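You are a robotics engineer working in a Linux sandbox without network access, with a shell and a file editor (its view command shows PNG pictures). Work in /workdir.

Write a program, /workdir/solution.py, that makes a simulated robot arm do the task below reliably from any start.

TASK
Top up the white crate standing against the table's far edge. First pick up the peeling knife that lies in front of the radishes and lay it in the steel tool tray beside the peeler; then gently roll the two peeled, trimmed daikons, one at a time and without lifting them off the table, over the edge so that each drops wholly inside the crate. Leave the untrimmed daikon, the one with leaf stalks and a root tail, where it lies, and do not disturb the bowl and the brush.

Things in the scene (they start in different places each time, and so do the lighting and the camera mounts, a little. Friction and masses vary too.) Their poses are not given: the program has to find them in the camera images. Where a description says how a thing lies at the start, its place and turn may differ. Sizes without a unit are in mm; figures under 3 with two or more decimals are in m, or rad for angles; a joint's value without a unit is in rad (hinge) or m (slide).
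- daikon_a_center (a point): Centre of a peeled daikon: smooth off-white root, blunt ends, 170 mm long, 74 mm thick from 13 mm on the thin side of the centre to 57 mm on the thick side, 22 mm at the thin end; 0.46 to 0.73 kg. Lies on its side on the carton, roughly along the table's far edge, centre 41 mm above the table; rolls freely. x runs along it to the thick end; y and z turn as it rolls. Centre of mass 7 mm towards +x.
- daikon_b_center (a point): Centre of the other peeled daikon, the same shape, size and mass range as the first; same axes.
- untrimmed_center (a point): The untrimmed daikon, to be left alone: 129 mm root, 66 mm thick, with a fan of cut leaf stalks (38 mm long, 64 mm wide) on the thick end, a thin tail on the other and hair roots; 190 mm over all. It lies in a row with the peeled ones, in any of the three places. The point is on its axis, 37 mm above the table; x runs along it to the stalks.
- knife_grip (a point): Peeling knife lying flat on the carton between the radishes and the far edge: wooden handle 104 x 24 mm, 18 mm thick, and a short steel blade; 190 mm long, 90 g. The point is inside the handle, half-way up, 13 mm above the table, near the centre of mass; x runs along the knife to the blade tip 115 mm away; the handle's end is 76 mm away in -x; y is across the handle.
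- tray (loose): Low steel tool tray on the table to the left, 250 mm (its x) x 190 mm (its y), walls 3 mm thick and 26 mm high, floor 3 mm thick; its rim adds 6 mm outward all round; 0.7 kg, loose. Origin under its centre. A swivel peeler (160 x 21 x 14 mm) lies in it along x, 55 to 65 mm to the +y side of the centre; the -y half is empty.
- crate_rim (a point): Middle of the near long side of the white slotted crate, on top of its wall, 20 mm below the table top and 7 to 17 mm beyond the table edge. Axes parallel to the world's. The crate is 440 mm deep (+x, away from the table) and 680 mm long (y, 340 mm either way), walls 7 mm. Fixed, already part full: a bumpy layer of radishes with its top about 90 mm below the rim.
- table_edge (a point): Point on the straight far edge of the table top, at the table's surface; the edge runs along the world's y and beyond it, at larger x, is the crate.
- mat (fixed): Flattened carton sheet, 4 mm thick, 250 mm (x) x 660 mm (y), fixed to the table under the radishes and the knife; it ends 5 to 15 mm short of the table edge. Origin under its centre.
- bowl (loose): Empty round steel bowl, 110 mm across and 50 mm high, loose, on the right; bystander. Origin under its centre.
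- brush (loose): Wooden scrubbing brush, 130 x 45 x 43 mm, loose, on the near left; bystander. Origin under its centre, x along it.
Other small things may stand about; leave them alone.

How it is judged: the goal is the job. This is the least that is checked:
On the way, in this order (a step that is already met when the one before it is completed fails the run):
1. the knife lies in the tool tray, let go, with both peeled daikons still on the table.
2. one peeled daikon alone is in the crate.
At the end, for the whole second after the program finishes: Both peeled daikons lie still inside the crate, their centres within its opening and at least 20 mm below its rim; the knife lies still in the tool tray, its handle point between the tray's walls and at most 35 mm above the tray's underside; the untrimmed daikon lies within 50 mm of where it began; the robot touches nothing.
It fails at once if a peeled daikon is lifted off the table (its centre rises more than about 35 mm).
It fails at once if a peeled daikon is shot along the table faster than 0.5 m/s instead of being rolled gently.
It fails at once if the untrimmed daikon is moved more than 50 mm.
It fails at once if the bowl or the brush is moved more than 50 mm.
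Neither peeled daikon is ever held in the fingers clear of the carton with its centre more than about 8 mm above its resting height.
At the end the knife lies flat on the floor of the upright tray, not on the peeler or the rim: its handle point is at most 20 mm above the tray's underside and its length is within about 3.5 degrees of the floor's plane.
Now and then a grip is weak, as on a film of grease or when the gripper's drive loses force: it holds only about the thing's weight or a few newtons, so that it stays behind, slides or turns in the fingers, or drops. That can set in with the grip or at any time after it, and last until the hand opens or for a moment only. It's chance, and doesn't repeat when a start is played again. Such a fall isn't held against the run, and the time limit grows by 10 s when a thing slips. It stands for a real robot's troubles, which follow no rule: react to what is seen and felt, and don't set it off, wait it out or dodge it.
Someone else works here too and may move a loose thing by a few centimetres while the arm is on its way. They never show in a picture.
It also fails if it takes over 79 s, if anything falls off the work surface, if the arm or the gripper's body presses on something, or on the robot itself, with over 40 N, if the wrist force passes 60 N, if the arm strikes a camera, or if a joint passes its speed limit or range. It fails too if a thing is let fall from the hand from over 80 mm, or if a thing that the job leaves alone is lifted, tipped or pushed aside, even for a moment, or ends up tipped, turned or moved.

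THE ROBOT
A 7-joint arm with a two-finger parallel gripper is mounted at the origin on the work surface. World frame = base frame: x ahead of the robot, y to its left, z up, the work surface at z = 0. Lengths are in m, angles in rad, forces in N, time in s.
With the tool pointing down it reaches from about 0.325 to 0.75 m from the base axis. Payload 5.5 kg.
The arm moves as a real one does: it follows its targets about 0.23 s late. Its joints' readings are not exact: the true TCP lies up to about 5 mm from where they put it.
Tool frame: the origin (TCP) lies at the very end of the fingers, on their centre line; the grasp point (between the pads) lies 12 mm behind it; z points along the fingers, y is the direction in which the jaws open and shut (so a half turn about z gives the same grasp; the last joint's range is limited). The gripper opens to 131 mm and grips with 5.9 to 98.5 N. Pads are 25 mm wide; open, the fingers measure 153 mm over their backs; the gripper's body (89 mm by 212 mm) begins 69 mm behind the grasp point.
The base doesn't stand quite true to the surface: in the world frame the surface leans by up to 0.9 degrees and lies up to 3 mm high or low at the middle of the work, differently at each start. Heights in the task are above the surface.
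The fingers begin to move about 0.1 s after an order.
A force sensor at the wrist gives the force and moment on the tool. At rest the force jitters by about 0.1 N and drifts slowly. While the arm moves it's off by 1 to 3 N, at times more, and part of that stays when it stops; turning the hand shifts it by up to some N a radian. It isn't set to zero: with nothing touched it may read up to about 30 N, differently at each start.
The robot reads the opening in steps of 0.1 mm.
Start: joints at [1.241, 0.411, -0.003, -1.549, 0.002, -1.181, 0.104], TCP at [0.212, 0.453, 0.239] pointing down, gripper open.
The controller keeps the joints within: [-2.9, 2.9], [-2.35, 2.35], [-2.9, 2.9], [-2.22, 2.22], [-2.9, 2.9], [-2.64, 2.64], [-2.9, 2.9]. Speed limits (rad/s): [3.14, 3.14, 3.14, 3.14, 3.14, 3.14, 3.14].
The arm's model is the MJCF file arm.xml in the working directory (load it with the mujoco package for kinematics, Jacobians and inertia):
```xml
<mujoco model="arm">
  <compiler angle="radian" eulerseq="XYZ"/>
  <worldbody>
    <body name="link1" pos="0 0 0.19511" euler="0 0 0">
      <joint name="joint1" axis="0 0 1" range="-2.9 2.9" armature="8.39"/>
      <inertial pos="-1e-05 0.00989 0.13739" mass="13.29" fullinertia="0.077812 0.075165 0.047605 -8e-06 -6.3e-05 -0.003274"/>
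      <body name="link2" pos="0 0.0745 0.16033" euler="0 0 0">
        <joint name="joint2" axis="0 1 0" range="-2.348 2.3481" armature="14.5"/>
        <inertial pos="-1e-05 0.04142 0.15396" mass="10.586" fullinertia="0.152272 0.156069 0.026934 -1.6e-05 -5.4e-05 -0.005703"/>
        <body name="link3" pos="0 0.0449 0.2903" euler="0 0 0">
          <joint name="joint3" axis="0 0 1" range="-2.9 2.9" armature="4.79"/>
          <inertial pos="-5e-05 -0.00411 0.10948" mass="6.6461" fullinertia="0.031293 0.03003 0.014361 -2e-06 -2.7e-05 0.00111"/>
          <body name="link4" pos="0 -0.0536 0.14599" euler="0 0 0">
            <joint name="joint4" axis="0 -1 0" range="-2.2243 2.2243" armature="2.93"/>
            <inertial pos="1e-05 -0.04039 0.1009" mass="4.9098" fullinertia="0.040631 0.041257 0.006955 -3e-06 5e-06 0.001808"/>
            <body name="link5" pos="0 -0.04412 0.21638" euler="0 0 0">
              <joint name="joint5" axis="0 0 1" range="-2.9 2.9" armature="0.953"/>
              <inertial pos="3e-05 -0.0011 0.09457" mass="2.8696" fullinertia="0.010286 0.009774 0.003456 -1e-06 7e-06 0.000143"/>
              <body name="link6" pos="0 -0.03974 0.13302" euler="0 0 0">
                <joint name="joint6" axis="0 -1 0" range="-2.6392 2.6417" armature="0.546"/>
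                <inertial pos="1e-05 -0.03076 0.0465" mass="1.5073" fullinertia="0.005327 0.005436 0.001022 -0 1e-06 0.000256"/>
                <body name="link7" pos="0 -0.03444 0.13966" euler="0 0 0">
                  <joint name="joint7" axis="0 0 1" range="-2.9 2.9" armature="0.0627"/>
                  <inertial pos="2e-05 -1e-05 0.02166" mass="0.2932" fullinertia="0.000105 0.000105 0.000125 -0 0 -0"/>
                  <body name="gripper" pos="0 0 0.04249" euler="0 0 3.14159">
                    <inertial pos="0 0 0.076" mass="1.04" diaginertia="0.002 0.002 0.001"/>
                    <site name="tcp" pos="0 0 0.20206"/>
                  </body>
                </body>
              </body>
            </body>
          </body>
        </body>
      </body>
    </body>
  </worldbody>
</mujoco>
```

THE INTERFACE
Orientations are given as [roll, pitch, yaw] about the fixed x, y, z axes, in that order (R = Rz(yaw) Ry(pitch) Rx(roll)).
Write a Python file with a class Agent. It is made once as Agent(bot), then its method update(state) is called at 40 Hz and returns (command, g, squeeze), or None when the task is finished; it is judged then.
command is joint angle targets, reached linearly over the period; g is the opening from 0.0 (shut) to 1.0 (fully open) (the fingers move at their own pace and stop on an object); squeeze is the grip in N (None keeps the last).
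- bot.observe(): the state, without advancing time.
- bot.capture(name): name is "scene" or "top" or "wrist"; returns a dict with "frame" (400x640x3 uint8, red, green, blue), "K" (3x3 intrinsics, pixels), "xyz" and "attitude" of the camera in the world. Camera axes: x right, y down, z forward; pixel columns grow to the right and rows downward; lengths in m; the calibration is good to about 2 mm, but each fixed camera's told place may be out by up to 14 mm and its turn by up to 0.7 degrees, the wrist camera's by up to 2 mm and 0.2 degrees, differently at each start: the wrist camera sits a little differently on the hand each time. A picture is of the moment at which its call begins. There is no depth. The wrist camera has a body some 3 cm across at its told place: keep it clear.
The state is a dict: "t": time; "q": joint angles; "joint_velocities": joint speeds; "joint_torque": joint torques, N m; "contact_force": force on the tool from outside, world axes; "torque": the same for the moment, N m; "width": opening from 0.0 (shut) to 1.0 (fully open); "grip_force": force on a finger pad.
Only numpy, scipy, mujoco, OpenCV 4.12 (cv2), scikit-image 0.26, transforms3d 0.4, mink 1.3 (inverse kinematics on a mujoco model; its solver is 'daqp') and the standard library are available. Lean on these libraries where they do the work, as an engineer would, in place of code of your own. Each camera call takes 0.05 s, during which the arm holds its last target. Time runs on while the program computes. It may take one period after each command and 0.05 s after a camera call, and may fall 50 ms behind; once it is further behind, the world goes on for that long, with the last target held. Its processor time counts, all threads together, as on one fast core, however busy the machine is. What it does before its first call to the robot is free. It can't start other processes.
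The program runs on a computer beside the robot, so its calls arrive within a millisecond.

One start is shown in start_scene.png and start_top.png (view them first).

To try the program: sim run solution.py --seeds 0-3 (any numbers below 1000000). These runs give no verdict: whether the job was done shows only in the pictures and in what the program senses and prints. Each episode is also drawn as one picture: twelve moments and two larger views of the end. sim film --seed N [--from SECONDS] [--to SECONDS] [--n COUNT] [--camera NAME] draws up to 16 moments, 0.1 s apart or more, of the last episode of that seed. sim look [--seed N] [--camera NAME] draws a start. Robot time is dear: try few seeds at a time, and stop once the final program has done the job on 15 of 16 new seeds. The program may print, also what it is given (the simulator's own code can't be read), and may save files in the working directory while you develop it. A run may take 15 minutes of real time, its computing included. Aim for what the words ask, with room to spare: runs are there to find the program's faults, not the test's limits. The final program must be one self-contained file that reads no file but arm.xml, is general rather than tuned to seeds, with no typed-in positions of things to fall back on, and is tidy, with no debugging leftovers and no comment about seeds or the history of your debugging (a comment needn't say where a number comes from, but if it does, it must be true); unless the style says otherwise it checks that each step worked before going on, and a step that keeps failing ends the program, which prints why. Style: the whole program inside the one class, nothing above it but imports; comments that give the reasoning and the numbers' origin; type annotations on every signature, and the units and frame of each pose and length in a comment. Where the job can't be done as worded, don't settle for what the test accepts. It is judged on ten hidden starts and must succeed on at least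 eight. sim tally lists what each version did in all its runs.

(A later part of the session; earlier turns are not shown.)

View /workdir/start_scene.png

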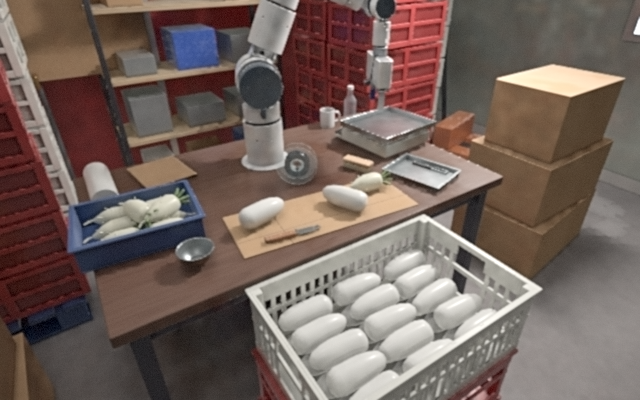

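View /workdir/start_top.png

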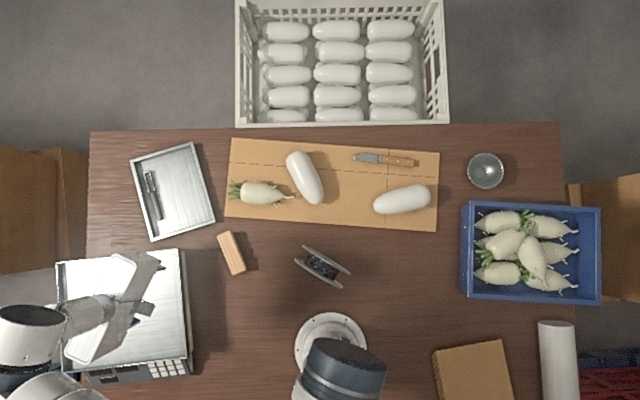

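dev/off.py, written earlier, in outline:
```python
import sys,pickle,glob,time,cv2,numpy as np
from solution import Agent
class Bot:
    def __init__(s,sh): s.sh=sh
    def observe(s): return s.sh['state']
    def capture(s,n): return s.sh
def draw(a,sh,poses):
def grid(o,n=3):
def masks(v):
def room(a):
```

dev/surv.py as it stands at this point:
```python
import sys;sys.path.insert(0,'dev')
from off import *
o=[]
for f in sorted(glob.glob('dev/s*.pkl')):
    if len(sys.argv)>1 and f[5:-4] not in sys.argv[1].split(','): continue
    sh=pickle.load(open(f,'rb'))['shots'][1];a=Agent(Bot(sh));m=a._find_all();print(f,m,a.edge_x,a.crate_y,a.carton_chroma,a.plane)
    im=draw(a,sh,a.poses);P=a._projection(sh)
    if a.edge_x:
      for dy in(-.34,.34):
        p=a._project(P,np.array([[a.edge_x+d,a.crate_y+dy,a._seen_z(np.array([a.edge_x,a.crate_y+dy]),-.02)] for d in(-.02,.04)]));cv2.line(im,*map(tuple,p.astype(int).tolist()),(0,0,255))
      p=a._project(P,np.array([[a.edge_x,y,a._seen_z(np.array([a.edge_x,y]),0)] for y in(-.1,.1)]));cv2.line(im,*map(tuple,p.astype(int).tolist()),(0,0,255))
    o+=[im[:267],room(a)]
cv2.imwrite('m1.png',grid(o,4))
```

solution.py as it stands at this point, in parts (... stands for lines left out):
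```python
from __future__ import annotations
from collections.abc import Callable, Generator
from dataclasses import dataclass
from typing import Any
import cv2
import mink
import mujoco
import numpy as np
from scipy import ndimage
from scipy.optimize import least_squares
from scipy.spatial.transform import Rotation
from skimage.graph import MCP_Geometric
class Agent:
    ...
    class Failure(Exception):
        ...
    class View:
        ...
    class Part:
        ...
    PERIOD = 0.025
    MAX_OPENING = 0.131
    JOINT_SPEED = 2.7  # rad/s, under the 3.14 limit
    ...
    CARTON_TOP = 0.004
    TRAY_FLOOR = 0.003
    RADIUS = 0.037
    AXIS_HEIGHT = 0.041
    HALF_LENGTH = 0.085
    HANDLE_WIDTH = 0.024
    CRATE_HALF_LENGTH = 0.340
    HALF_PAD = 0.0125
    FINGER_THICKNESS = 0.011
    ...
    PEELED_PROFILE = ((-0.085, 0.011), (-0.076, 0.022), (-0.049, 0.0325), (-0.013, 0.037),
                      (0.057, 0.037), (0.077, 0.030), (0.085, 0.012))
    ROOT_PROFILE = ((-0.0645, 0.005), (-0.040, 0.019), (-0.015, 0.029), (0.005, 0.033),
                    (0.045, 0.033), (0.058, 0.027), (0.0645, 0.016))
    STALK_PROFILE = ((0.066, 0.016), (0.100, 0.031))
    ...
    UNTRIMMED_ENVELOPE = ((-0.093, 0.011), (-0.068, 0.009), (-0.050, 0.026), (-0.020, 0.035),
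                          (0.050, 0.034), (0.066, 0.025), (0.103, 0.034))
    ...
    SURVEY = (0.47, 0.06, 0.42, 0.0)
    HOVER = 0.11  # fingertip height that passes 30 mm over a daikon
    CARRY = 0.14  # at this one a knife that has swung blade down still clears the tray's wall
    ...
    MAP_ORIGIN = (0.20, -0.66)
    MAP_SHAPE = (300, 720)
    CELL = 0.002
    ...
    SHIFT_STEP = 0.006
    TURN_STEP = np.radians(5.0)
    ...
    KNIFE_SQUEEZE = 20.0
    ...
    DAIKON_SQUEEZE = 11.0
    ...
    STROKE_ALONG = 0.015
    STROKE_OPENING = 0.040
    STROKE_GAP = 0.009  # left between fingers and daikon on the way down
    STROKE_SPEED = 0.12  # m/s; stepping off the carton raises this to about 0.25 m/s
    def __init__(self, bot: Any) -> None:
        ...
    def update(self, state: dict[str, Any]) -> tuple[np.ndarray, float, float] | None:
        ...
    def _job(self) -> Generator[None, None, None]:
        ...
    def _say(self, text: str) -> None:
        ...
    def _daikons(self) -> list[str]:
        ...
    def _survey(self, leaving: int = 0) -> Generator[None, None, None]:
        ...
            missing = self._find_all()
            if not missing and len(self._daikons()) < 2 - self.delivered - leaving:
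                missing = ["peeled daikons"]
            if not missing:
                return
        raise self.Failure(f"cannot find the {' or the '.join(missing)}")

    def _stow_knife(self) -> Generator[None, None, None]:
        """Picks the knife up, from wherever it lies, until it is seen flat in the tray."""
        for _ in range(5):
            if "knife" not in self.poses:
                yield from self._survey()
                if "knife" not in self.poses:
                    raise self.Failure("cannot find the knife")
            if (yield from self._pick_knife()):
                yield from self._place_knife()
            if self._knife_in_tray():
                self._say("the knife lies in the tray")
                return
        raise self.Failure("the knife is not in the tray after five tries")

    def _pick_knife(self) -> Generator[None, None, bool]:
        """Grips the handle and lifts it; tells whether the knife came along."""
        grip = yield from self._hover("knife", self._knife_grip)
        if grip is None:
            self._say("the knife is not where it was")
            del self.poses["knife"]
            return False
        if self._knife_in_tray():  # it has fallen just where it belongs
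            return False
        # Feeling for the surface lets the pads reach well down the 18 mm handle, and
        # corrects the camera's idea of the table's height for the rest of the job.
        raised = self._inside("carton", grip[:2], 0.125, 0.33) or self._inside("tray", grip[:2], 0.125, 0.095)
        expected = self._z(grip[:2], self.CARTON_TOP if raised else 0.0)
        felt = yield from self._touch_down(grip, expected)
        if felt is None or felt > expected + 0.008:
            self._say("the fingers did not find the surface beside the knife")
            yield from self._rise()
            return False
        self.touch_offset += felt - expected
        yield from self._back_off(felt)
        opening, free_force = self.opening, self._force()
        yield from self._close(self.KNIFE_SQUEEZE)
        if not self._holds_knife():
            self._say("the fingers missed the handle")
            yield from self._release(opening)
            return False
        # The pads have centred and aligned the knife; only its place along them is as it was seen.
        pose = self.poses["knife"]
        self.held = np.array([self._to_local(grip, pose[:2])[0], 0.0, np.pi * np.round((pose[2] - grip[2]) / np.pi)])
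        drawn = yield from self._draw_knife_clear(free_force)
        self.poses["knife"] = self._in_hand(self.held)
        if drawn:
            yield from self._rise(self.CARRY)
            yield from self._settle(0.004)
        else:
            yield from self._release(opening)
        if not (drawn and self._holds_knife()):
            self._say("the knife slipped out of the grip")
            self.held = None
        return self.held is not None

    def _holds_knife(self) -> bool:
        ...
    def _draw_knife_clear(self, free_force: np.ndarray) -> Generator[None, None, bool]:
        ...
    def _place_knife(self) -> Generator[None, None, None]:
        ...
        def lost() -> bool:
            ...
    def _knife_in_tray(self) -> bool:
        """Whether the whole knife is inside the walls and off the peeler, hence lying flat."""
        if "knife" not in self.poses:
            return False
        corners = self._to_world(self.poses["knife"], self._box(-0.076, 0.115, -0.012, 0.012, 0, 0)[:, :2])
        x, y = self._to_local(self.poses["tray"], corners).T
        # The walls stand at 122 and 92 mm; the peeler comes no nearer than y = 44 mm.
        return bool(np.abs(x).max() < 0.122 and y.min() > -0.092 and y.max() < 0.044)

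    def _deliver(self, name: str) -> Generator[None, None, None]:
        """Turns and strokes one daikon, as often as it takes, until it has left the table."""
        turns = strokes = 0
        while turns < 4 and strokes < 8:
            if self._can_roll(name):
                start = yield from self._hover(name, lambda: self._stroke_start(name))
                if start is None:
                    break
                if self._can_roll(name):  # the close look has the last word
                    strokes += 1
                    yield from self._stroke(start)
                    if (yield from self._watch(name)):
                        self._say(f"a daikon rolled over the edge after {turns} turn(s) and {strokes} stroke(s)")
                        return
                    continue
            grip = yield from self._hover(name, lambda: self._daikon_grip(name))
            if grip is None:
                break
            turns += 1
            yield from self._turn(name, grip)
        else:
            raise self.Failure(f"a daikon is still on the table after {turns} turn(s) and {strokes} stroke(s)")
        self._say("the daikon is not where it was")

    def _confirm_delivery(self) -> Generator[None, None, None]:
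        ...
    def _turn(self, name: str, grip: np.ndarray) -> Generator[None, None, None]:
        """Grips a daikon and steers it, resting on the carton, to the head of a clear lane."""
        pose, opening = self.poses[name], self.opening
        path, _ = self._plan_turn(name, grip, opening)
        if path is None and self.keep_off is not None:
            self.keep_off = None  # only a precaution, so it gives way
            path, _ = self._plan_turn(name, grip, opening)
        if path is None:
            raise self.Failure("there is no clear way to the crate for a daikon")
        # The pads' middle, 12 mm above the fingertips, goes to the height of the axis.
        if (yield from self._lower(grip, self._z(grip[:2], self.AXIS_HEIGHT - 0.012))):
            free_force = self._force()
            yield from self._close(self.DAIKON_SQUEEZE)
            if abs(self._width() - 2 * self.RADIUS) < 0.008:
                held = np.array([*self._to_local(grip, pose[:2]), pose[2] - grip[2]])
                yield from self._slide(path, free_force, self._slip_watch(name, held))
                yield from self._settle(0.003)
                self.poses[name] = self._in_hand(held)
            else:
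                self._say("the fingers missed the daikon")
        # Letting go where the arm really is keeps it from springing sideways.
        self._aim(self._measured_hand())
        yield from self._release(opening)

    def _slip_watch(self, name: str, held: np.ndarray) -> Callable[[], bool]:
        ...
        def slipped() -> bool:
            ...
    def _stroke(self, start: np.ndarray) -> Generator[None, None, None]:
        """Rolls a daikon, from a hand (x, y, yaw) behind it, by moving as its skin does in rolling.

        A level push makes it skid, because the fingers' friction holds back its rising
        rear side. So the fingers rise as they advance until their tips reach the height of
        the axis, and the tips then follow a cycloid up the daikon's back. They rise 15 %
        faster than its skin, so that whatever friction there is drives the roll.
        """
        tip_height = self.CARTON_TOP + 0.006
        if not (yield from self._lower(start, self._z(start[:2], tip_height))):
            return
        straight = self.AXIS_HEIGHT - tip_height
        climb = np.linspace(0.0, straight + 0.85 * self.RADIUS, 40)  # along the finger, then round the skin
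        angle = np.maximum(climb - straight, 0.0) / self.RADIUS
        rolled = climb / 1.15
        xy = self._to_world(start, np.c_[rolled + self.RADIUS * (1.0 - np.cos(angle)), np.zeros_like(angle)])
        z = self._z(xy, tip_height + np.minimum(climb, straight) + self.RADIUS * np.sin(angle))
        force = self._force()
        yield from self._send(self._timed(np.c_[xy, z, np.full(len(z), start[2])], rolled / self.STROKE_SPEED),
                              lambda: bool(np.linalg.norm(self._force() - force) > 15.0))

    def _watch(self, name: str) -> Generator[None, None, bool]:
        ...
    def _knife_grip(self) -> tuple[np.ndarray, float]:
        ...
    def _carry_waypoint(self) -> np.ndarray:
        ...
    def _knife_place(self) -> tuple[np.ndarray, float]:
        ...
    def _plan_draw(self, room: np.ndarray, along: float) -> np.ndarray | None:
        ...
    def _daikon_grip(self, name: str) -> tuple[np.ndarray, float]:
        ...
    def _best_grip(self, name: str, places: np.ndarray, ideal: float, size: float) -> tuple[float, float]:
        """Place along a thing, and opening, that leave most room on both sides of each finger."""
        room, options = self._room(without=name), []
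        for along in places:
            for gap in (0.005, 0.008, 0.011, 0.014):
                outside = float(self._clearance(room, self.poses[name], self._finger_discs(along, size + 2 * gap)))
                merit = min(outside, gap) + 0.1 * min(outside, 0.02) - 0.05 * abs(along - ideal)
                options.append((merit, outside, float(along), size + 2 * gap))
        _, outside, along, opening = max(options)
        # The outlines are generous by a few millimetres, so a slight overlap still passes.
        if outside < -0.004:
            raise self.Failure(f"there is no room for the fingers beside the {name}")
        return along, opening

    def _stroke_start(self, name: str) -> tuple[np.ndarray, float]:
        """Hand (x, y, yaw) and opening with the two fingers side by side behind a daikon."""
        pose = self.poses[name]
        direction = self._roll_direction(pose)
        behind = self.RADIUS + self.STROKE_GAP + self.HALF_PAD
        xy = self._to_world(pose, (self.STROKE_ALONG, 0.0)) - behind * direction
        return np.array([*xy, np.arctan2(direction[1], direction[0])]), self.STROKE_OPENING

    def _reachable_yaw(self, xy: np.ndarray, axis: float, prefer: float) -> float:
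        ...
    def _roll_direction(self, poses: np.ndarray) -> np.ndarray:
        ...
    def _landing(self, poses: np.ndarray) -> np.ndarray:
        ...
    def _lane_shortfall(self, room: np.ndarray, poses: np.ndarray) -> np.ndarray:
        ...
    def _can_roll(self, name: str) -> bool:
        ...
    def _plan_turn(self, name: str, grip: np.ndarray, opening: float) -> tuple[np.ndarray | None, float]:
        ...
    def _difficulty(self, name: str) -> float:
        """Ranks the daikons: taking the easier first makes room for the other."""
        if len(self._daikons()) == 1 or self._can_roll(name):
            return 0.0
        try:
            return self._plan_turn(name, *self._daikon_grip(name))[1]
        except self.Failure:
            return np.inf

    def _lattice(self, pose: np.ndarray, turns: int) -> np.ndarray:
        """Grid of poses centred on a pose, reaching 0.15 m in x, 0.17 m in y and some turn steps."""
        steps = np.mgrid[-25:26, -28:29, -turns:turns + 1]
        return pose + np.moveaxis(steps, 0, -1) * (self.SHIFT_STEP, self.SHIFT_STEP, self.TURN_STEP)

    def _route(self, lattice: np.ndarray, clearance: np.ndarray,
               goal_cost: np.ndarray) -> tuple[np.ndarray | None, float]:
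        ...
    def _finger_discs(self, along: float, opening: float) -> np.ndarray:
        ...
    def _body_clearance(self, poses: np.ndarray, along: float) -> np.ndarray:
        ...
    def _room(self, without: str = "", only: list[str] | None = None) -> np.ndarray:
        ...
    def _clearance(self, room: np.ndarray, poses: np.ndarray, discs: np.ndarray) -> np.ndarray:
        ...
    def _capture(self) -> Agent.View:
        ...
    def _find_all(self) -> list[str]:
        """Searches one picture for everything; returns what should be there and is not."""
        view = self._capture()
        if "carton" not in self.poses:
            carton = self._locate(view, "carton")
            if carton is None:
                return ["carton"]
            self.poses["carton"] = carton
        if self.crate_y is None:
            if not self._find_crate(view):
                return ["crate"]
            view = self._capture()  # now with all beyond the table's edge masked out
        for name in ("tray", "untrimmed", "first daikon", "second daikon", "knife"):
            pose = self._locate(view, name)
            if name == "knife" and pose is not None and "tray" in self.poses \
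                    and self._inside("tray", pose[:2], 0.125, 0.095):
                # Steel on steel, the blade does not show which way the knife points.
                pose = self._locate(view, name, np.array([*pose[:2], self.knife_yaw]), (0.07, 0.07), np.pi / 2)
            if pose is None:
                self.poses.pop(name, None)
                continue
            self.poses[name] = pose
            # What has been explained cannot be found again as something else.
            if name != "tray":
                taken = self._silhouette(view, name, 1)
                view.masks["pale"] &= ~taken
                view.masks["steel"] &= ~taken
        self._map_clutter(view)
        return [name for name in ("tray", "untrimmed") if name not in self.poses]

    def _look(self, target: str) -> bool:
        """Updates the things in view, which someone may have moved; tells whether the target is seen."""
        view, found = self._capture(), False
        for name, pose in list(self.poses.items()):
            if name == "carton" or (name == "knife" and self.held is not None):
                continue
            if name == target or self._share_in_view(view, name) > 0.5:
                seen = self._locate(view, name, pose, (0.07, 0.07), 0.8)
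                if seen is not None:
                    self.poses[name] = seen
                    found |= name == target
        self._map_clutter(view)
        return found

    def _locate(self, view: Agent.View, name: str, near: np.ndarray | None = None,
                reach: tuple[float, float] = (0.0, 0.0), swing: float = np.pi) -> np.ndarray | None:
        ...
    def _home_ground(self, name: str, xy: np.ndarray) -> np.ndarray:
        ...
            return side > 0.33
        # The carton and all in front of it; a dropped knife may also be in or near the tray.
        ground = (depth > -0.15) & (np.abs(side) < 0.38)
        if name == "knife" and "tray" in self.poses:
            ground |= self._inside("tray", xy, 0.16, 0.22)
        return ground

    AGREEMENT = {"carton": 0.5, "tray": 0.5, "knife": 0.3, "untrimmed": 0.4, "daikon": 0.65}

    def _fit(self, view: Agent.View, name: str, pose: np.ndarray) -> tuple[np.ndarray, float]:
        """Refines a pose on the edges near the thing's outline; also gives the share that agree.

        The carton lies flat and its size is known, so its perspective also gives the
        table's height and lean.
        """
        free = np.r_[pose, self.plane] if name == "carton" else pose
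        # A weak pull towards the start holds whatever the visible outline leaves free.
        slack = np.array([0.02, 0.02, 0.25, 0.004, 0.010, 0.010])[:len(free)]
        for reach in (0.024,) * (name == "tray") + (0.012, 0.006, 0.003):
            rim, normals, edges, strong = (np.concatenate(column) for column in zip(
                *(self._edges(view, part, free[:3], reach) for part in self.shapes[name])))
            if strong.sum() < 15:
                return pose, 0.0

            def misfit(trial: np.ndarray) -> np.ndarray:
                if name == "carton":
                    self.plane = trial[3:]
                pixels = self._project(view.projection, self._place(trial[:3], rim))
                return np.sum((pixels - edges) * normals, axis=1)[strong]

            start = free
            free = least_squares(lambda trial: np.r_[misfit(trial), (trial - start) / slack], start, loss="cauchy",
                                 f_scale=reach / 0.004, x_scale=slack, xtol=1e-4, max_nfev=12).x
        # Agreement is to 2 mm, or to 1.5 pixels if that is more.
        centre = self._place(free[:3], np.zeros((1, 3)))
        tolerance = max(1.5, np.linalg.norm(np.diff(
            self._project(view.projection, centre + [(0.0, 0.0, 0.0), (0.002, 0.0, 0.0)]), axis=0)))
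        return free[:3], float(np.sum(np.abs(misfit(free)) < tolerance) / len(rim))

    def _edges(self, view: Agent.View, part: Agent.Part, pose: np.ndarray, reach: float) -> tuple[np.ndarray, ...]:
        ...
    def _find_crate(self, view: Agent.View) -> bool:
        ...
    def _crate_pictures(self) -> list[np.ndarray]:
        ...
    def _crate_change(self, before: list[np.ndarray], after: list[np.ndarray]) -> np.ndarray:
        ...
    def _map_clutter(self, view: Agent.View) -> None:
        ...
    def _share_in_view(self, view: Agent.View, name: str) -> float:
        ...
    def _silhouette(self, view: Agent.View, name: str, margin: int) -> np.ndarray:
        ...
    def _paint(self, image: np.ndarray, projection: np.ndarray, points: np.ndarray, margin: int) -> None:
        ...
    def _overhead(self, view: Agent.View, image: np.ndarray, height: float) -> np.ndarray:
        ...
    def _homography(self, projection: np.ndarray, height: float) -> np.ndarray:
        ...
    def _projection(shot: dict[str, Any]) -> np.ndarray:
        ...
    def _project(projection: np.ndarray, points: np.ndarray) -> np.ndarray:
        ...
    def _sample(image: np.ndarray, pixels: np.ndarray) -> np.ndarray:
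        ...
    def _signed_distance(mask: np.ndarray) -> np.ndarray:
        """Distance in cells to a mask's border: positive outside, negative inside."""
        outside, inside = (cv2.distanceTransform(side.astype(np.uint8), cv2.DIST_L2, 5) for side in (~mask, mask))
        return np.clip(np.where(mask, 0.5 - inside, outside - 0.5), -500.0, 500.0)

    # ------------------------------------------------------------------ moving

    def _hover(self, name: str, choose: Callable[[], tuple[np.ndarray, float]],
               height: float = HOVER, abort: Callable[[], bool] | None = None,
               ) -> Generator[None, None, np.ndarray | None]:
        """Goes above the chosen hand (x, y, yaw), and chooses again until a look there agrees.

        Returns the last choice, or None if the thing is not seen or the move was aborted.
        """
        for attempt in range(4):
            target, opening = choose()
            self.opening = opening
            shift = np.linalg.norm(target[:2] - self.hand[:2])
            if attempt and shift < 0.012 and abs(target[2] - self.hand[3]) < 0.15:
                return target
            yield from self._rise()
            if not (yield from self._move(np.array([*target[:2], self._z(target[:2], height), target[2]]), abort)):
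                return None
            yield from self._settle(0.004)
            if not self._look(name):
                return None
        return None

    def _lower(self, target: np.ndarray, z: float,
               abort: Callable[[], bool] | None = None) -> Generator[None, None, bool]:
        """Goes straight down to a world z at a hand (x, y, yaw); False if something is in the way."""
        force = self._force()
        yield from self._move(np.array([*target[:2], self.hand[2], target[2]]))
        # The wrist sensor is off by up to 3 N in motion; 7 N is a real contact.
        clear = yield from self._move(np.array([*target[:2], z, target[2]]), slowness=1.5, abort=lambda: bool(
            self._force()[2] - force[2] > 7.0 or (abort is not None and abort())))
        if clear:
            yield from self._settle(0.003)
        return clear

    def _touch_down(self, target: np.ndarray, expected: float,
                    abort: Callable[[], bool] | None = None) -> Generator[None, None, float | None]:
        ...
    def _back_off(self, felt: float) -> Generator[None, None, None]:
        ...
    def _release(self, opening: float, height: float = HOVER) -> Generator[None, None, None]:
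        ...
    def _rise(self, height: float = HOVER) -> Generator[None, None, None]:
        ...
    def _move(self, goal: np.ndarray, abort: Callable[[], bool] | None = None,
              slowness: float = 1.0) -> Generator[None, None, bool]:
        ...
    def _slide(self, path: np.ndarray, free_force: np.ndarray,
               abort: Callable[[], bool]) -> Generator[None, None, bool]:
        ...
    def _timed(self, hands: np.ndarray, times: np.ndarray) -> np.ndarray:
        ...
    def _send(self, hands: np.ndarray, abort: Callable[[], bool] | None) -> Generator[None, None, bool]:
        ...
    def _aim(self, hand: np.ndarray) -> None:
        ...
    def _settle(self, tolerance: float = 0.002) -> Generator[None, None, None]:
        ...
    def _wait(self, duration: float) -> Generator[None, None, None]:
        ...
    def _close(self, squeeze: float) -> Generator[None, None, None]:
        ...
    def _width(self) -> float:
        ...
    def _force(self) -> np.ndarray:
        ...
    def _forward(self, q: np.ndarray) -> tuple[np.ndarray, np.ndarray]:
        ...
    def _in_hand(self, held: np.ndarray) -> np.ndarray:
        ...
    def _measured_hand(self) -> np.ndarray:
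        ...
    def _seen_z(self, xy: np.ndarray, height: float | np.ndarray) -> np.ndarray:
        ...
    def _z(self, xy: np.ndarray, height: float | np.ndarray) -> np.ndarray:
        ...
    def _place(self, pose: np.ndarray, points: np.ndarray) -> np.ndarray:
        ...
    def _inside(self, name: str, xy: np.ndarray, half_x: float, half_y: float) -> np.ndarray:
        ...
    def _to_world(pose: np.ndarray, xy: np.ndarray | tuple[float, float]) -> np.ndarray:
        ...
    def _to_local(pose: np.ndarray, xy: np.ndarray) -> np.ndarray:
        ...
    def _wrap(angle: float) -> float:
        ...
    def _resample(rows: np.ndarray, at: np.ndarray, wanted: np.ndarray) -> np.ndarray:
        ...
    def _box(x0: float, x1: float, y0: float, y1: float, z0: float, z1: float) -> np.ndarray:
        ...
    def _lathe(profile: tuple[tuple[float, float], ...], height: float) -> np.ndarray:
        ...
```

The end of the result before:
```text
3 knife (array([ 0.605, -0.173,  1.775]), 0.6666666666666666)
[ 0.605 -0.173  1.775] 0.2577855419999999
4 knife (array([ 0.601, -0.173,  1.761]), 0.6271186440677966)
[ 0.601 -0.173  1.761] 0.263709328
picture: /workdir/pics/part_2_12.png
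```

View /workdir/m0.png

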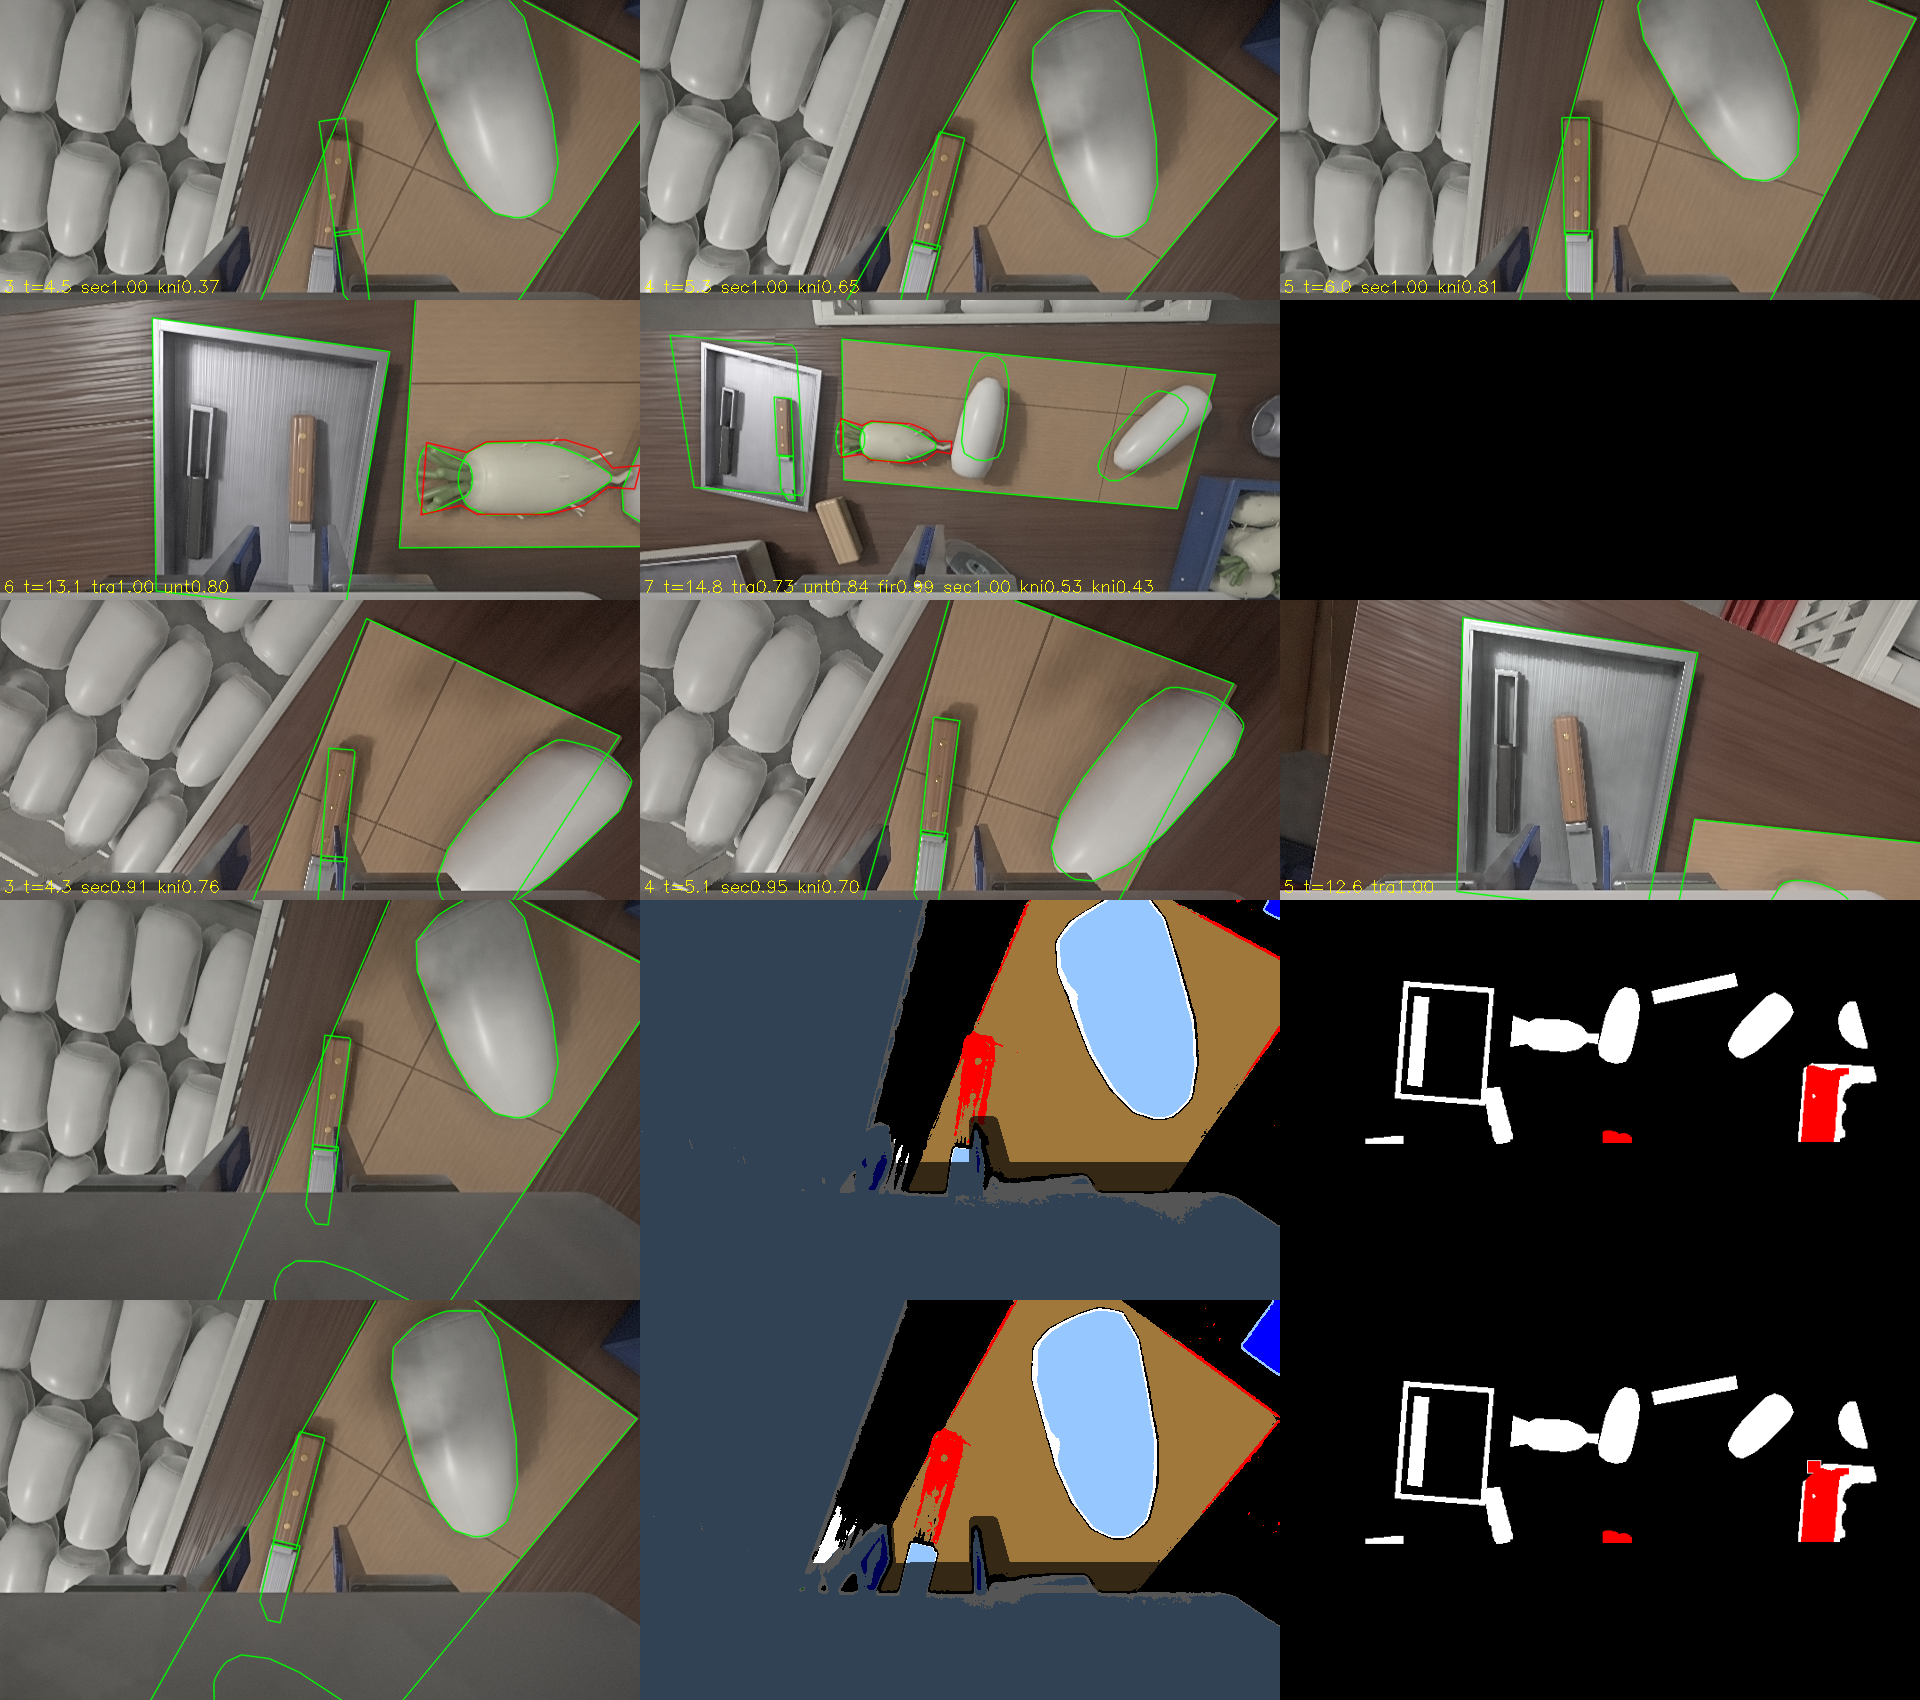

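```bash
cd /workdir; python - <<'E'
exec(open('dev/ed.py').read())
between("    def _stow_knife","    def _pick_knife",'''    def _stow_knife(self) -> Generator[None, None, None]:
        """Picks the knife up, from wherever it lies, until it is seen flat in the tray."""
        for _ in range(5):
            if "knife" not in self.poses:
                yield from self._search_knife()
            if (yield from self._pick_knife()):
                yield from self._place_knife()
            if self._knife_in_tray():
                self._say("the knife lies in the tray")
                return
        raise self.Failure("the knife is not in the tray after five tries")

    def _search_knife(self) -> Generator[None, None, None]:
        """Looks for a lost knife, first below the hand and then all over the table."""
        yield from self._rise(0.26)
        yield from self._settle()
        self._look("tray")
        self._find_knife(self._capture())
        if "knife" not in self.poses:
            yield from self._survey()
        if "knife" not in self.poses:
            raise self.Failure("cannot find the knife")

''')
between("        for name in (\"tray\", \"untrimmed\", \"first daikon\"","        self._map_clutter(view)",'''        for name in ("tray", "untrimmed", "first daikon", "second daikon"):
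            self.poses.pop(name, None)
            pose = self._locate(view, name)
            if pose is not None:
                self.poses[name] = pose
                # What has been explained cannot be found again as another radish.
                view.masks["pale"] &= ~self._silhouette(view, name, 1)
        self._find_knife(view)
''')
rep('''    def _look(self''','''    def _find_knife(self, view: Agent.View) -> None:
        """Searches a whole picture for the knife; forgets its pose if it is not there."""
        self.poses.pop("knife", None)
        for name in self._daikons():  # a peeled daikon is as grey as the blade
            view.masks["steel"] &= ~self._silhouette(view, name, 1)
        pose = self._locate(view, "knife")
        if pose is not None and "tray" in self.poses and self._inside("tray", pose[:2], 0.125, 0.095):
            # Steel on steel, the blade does not show which way the knife points.
            pose = self._locate(view, "knife", np.array([*pose[:2], self.knife_yaw]), (0.07, 0.07), np.pi / 2)
        if pose is not None:
            self.poses["knife"] = pose

    def _look(self''')
between("    def _hover(","    def _lower",'''    def _hover(self, name: str, choose: Callable[[], tuple[np.ndarray, float]], height: float = HOVER,
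               abort: Callable[[], bool] | None = None) -> Generator[None, None, np.ndarray | None]:
        """Looks at a thing from above a chosen hand (x, y, yaw), and chooses again until the choice stands.

        Returns the last choice, or None if the thing is not seen or the move was aborted.
        """
        previous = None
        for _ in range(4):
            target, self.opening = choose()
            if previous is not None and np.all(np.abs(target - previous) < (0.012, 0.012, 0.15)):
                return target
            previous = target
            # From here the camera sees from 45 mm behind the TCP to 160 mm ahead of it, so
            # the hand stands back to have the whole thing in view.
            ahead = self._to_local(target, self.poses[name][:2])[0]
            xy = self._to_world(target, (np.clip(ahead - 0.06, -0.07, 0.0) * (self.held is None), 0.0))
            yield from self._rise()
            if not (yield from self._move(np.array([*xy, self._z(xy, height), target[2]]), abort)):
                return None
            yield from self._settle(0.004)
            if not self._look(name):
                return None
        return None

''')
rep('''        yield from self._move(np.array([*target[:2], self.hand[2], target[2]]))
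''','''        yield from self._move(np.array([*target[:2], self.hand[2], target[2]]))
        yield from self._settle(0.008)
''')
rep('''        force = self._force()
        yield from self._move(np.array([*target[:2], self.hand[2]''','''        force = self._force()
        yield from self._move(np.array([*target[:2], self.hand[2]''')
rep('''            return False
        # Feeling for''','''            return False
        self._require_finger_room("knife", grip)
        # Feeling for''')
rep('''        pose, opening = self.poses[name], self.opening
''','''        self._require_finger_room(name, grip)
        pose, opening = self.poses[name], self.opening
''')
between("                options.append(","    def _stroke_start",'''                options.append((merit, float(along), size + 2 * gap))
        return max(options)[1:]

    def _require_finger_room(self, name: str, grip: np.ndarray) -> None:
        """Refuses a hand (x, y, yaw) at which the opened fingers would come down on a neighbour."""
        # The outlines are generous by a few millimetres, so a slight overlap still passes.
        if self._clearance(self._room(without=name), grip, self._finger_discs(0.0, self.opening)) < -0.004:
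            raise self.Failure(f"there is no room for the fingers beside the {name}")

''')
between("        try:\n            return self._plan_turn","    def _lattice",'''        return self._plan_turn(name, *self._daikon_grip(name))[1]

''')
rep('''        # The walls stand at 122 and 92 mm; the peeler comes no nearer than y = 44 mm.
        return bool(np.abs(x).max() < 0.122 and y.min() > -0.092 and y.max() < 0.044)''','''        # The walls stand at 122 and 92 mm, and a knife that touches one may be measured 3 mm
        # into it. The peeler comes no nearer than y = 44 mm.
        return bool(np.abs(x).max() < 0.125 and y.min() > -0.095 and y.max() < 0.044)''')
between("            rim, normals, edges, strong = (np","            if strong.sum()",'''            found = [self._edges(view, part, free[:3], reach) for part in self.shapes[name]]
            rim, normals, edges, strong = (np.concatenate(column) for column in zip(*found))
''')
rep("* normals, axis=1)[strong]","* normals, axis=1)")
rep("np.r_[misfit(trial), (trial","np.r_[misfit(trial)[strong], (trial")
rep("        return free[:3], float(np.sum(np.abs(misfit(free)) < tolerance) / len(rim))",'''        agrees = np.split(strong & (np.abs(misfit(free)) < tolerance), np.cumsum([len(part[0]) for part in found]))
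        # The clearest part speaks for the whole: the blade is lost against the tray, and
        # the handle is faint on the carton.
        return free[:3], float(max(part.sum() / max(len(part), 25) for part in agrees))''')
rep('"knife": 0.3, "untrimmed": 0.4','"knife": 0.5, "untrimmed": 0.55')
rep('''            if grip is None:
                break
            turns += 1
''','''            if grip is None:
                break
            if self._can_roll(name) and not doubted:
                doubted = True  # once only, lest two views of a borderline lane send the hand to and fro
                continue
            turns += 1
''')
rep("        turns = strokes = 0\n","        turns, strokes, doubted = 0, 0, False\n")
save()
E
python - <<'E'
import sys;sys.path.insert(0,'dev')
from off import *
from multiprocessing import Pool
# replay every survey and every knife look with the current fitter
for f in sorted(glob.glob('dev/s*.pkl')):
    D=pickle.load(open(f,'rb'));S=D['shots'];out=[]
    for i in sorted({k for k,n,p,q in D['notes'] if n=='knife'}):
        sh=S[i];a=Agent(Bot(sh));a.plane=sh['plane'];a.poses={k:v.copy() for k,v in sh['poses'].items()};a.edge_x=sh['edge'];a.crate_y=sh['crate'];a.carton_chroma=sh['chroma']
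        fit=a._fit;qs=[]
        def f2(v,n,p): r=fit(v,n,p);qs.append((n[:3],round(r[1],2)));return r
        a._fit=f2
        if sh['xyz'][2]>.55: a._find_all();out.append(f"\n   S{i} {'' if 'knife' in a.poses else 'NOKNIFE'} {len(a._daikons())} {qs}")
        elif 'knife' in a.poses and a._share_in_view(a._capture(),'knife')>.5: r=a._locate(a._capture(),'knife',a.poses['knife'],(.07,.07),.8);out.append(f'{i}:{qs[0][1]}{"X" if r is None else ""}')
    print(f,*out)
E
```

```text
dev/s10.pkl 
   S2  2 [('tra', 0.71), ('unt', 0.97), ('fir', 0.99), ('sec', 0.98), ('kni', 0.78)] 3:0.97 5:0.99 
   S6  2 [('tra', 0.71), ('unt', 0.96), ('fir', 0.99), ('sec', 0.99), ('kni', 0.57), ('kni', 0.55)] 
   S18  1 [('tra', 0.72), ('unt', 0.98), ('fir', 0.99), ('sec', 0.31), ('kni', 0.53), ('kni', 0.55)] 
   S31  0 [('tra', 0.73), ('unt', 0.95), ('fir', 0.26), ('sec', 0.26), ('kni', 0.52), ('kni', 0.55)]
dev/s12.pkl 
   S2  2 [('tra', 0.96), ('unt', 0.9), ('fir', 1.0), ('sec', 0.96), ('kni', 0.89)] 3:0.87 4:0.74 6:0.91 
   S7  2 [('tra', 0.97), ('unt', 0.88), ('fir', 1.0), ('sec', 0.96), ('kni', 0.93), ('kni', 0.93)] 
   S23  1 [('tra', 0.97), ('unt', 0.9), ('fir', 0.96), ('sec', 0.24), ('kni', 0.87), ('kni', 0.83)] 28:0.72 
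   S38  0 [('tra', 0.95), ('unt', 0.88), ('fir', 0.18), ('sec', 0.18), ('kni', 0.91), ('kni', 0.89)]
dev/s13.pkl 
   S2  2 [('tra', 0.71), ('unt', 0.95), ('fir', 0.95), ('sec', 0.99), ('kni', 0.97)] 3:0.93 5:0.95 
   S6 NOKNIFE 2 [('tra', 0.71), ('unt', 0.96), ('fir', 0.95), ('sec', 1.0), ('kni', 0.54), ('kni', 0.47)] 9:0.64 
   S17  1 [('tra', 0.71), ('unt', 0.97), ('fir', 1.0), ('sec', 0.27), ('kni', 0.51), ('kni', 0.52)] 
   S30 NOKNIFE 0 [('tra', 0.71), ('unt', 0.95), ('fir', 0.25), ('sec', 0.25), ('kni', 0.56), ('kni', 0.48)]
dev/s14.pkl 
   S2  2 [('tra', 0.79), ('unt', 0.96), ('fir', 1.0), ('sec', 1.0), ('kni', 0.96)] 4:0.72 5:0.93 
   S7  2 [('tra', 0.73), ('unt', 0.95), ('fir', 0.99), ('sec', 1.0), ('kni', 0.83), ('kni', 0.64)]
dev/s19.pkl 
   S2  2 [('tra', 0.96), ('unt', 0.97), ('fir', 1.0), ('sec', 0.99), ('kni', 0.86)] 4:0.7 
   S6  2 [('tra', 0.92), ('unt', 0.97), ('fir', 1.0), ('sec', 0.99), ('kni', 0.97), ('kni', 0.96)] 7:0.94 9:0.99 
   S10  2 [('tra', 0.9), ('unt', 0.97), ('fir', 1.0), ('sec', 0.97), ('kni', 0.94), ('kni', 0.89)] 
   S23  1 [('tra', 0.97), ('unt', 0.98), ('fir', 0.96), ('sec', 0.0), ('kni', 0.91), ('kni', 0.88)] 
   S38  0 [('tra', 0.96), ('unt', 0.96), ('fir', 0.0), ('sec', 0.0), ('kni', 0.95), ('kni', 0.95)]
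dev/s3.pkl 
   S2  2 [('tra', 0.77), ('unt', 0.93), ('fir', 1.0), ('sec', 1.0), ('kni', 0.96)] 3:0.96 4:1.0 
   S5  2 [('tra', 0.78), ('unt', 0.98), ('fir', 1.0), ('sec', 1.0), ('kni', 0.89)] 6:0.93 8:0.91 
   S9  2 [('tra', 0.77), ('unt', 0.97), ('fir', 1.0), ('sec', 1.0), ('kni', 0.7), ('kni', 0.71)] 
   S21 NOKNIFE 1 [('tra', 0.78), ('unt', 0.98), ('fir', 1.0), ('sec', 0.37), ('kni', 0.3)] 
   S38  0 [('tra', 0.78), ('unt', 0.95), ('fir', 0.0), ('sec', 0.0), ('kni', 0.81), ('kni', 0.83)]
dev/s49.pkl 
   S2  2 [('tra', 0.78), ('unt', 0.87), ('fir', 1.0), ('sec', 0.97), ('kni', 0.91)] 5:0.71 
   S6  2 [('tra', 0.77), ('unt', 0.86), ('fir', 1.0), ('sec', 0.95), ('kni', 0.55), ('kni', 0.74)] 
   S15  1 [('tra', 0.78), ('unt', 0.87), ('fir', 0.99), ('sec', 0.39), ('kni', 0.84), ('kni', 0.8)] 
   S29  0 [('tra', 0.78), ('unt', 0.87), ('fir', 0.43), ('sec', 0.43), ('kni', 0.84), ('kni', 0.87)]
dev/s52.pkl 
   S2  2 [('tra', 0.86), ('unt', 0.87), ('fir', 1.0), ('sec', 1.0), ('kni', 0.93)] 3:0.77 6:0.97 
   S7  2 [('tra', 0.85), ('unt', 0.86), ('fir', 1.0), ('sec', 1.0), ('kni', 0.54), ('kni', 0.59)] 
   S17  1 [('tra', 0.87), ('unt', 0.88), ('fir', 0.99), ('sec', 0.0), ('kni', 0.56), ('kni', 0.59)] 
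   S34  0 [('tra', 0.86), ('unt', 0.87), ('fir', 0.0), ('sec', 0.0), ('kni', 0.62), ('kni', 0.57)]
dev/s7.pkl 
   S2  2 [('tra', 0.88), ('unt', 0.96), ('fir', 1.0), ('sec', 0.98), ('kni', 0.95)] 4:0.93 6:0.99 
   S15  1 [('tra', 0.96), ('unt', 0.97), ('fir', 0.99), ('sec', 0.24), ('kni', 0.86), ('kni', 0.93)] 
   S24  0 [('tra', 0.94), ('unt', 0.96), ('fir', 0.0), ('sec', 0.0), ('kni', 0.88), ('kni', 0.94)]
dev/s9.pkl 
   S2  2 [('tra', 0.79), ('unt', 0.98), ('fir', 0.96), ('sec', 0.96), ('kni', 0.86)] 4:0.83 
   S6 NOKNIFE 2 [('tra', 0.78), ('unt', 0.98), ('fir', 0.97), ('sec', 0.98), ('kni', 0.4)]
```

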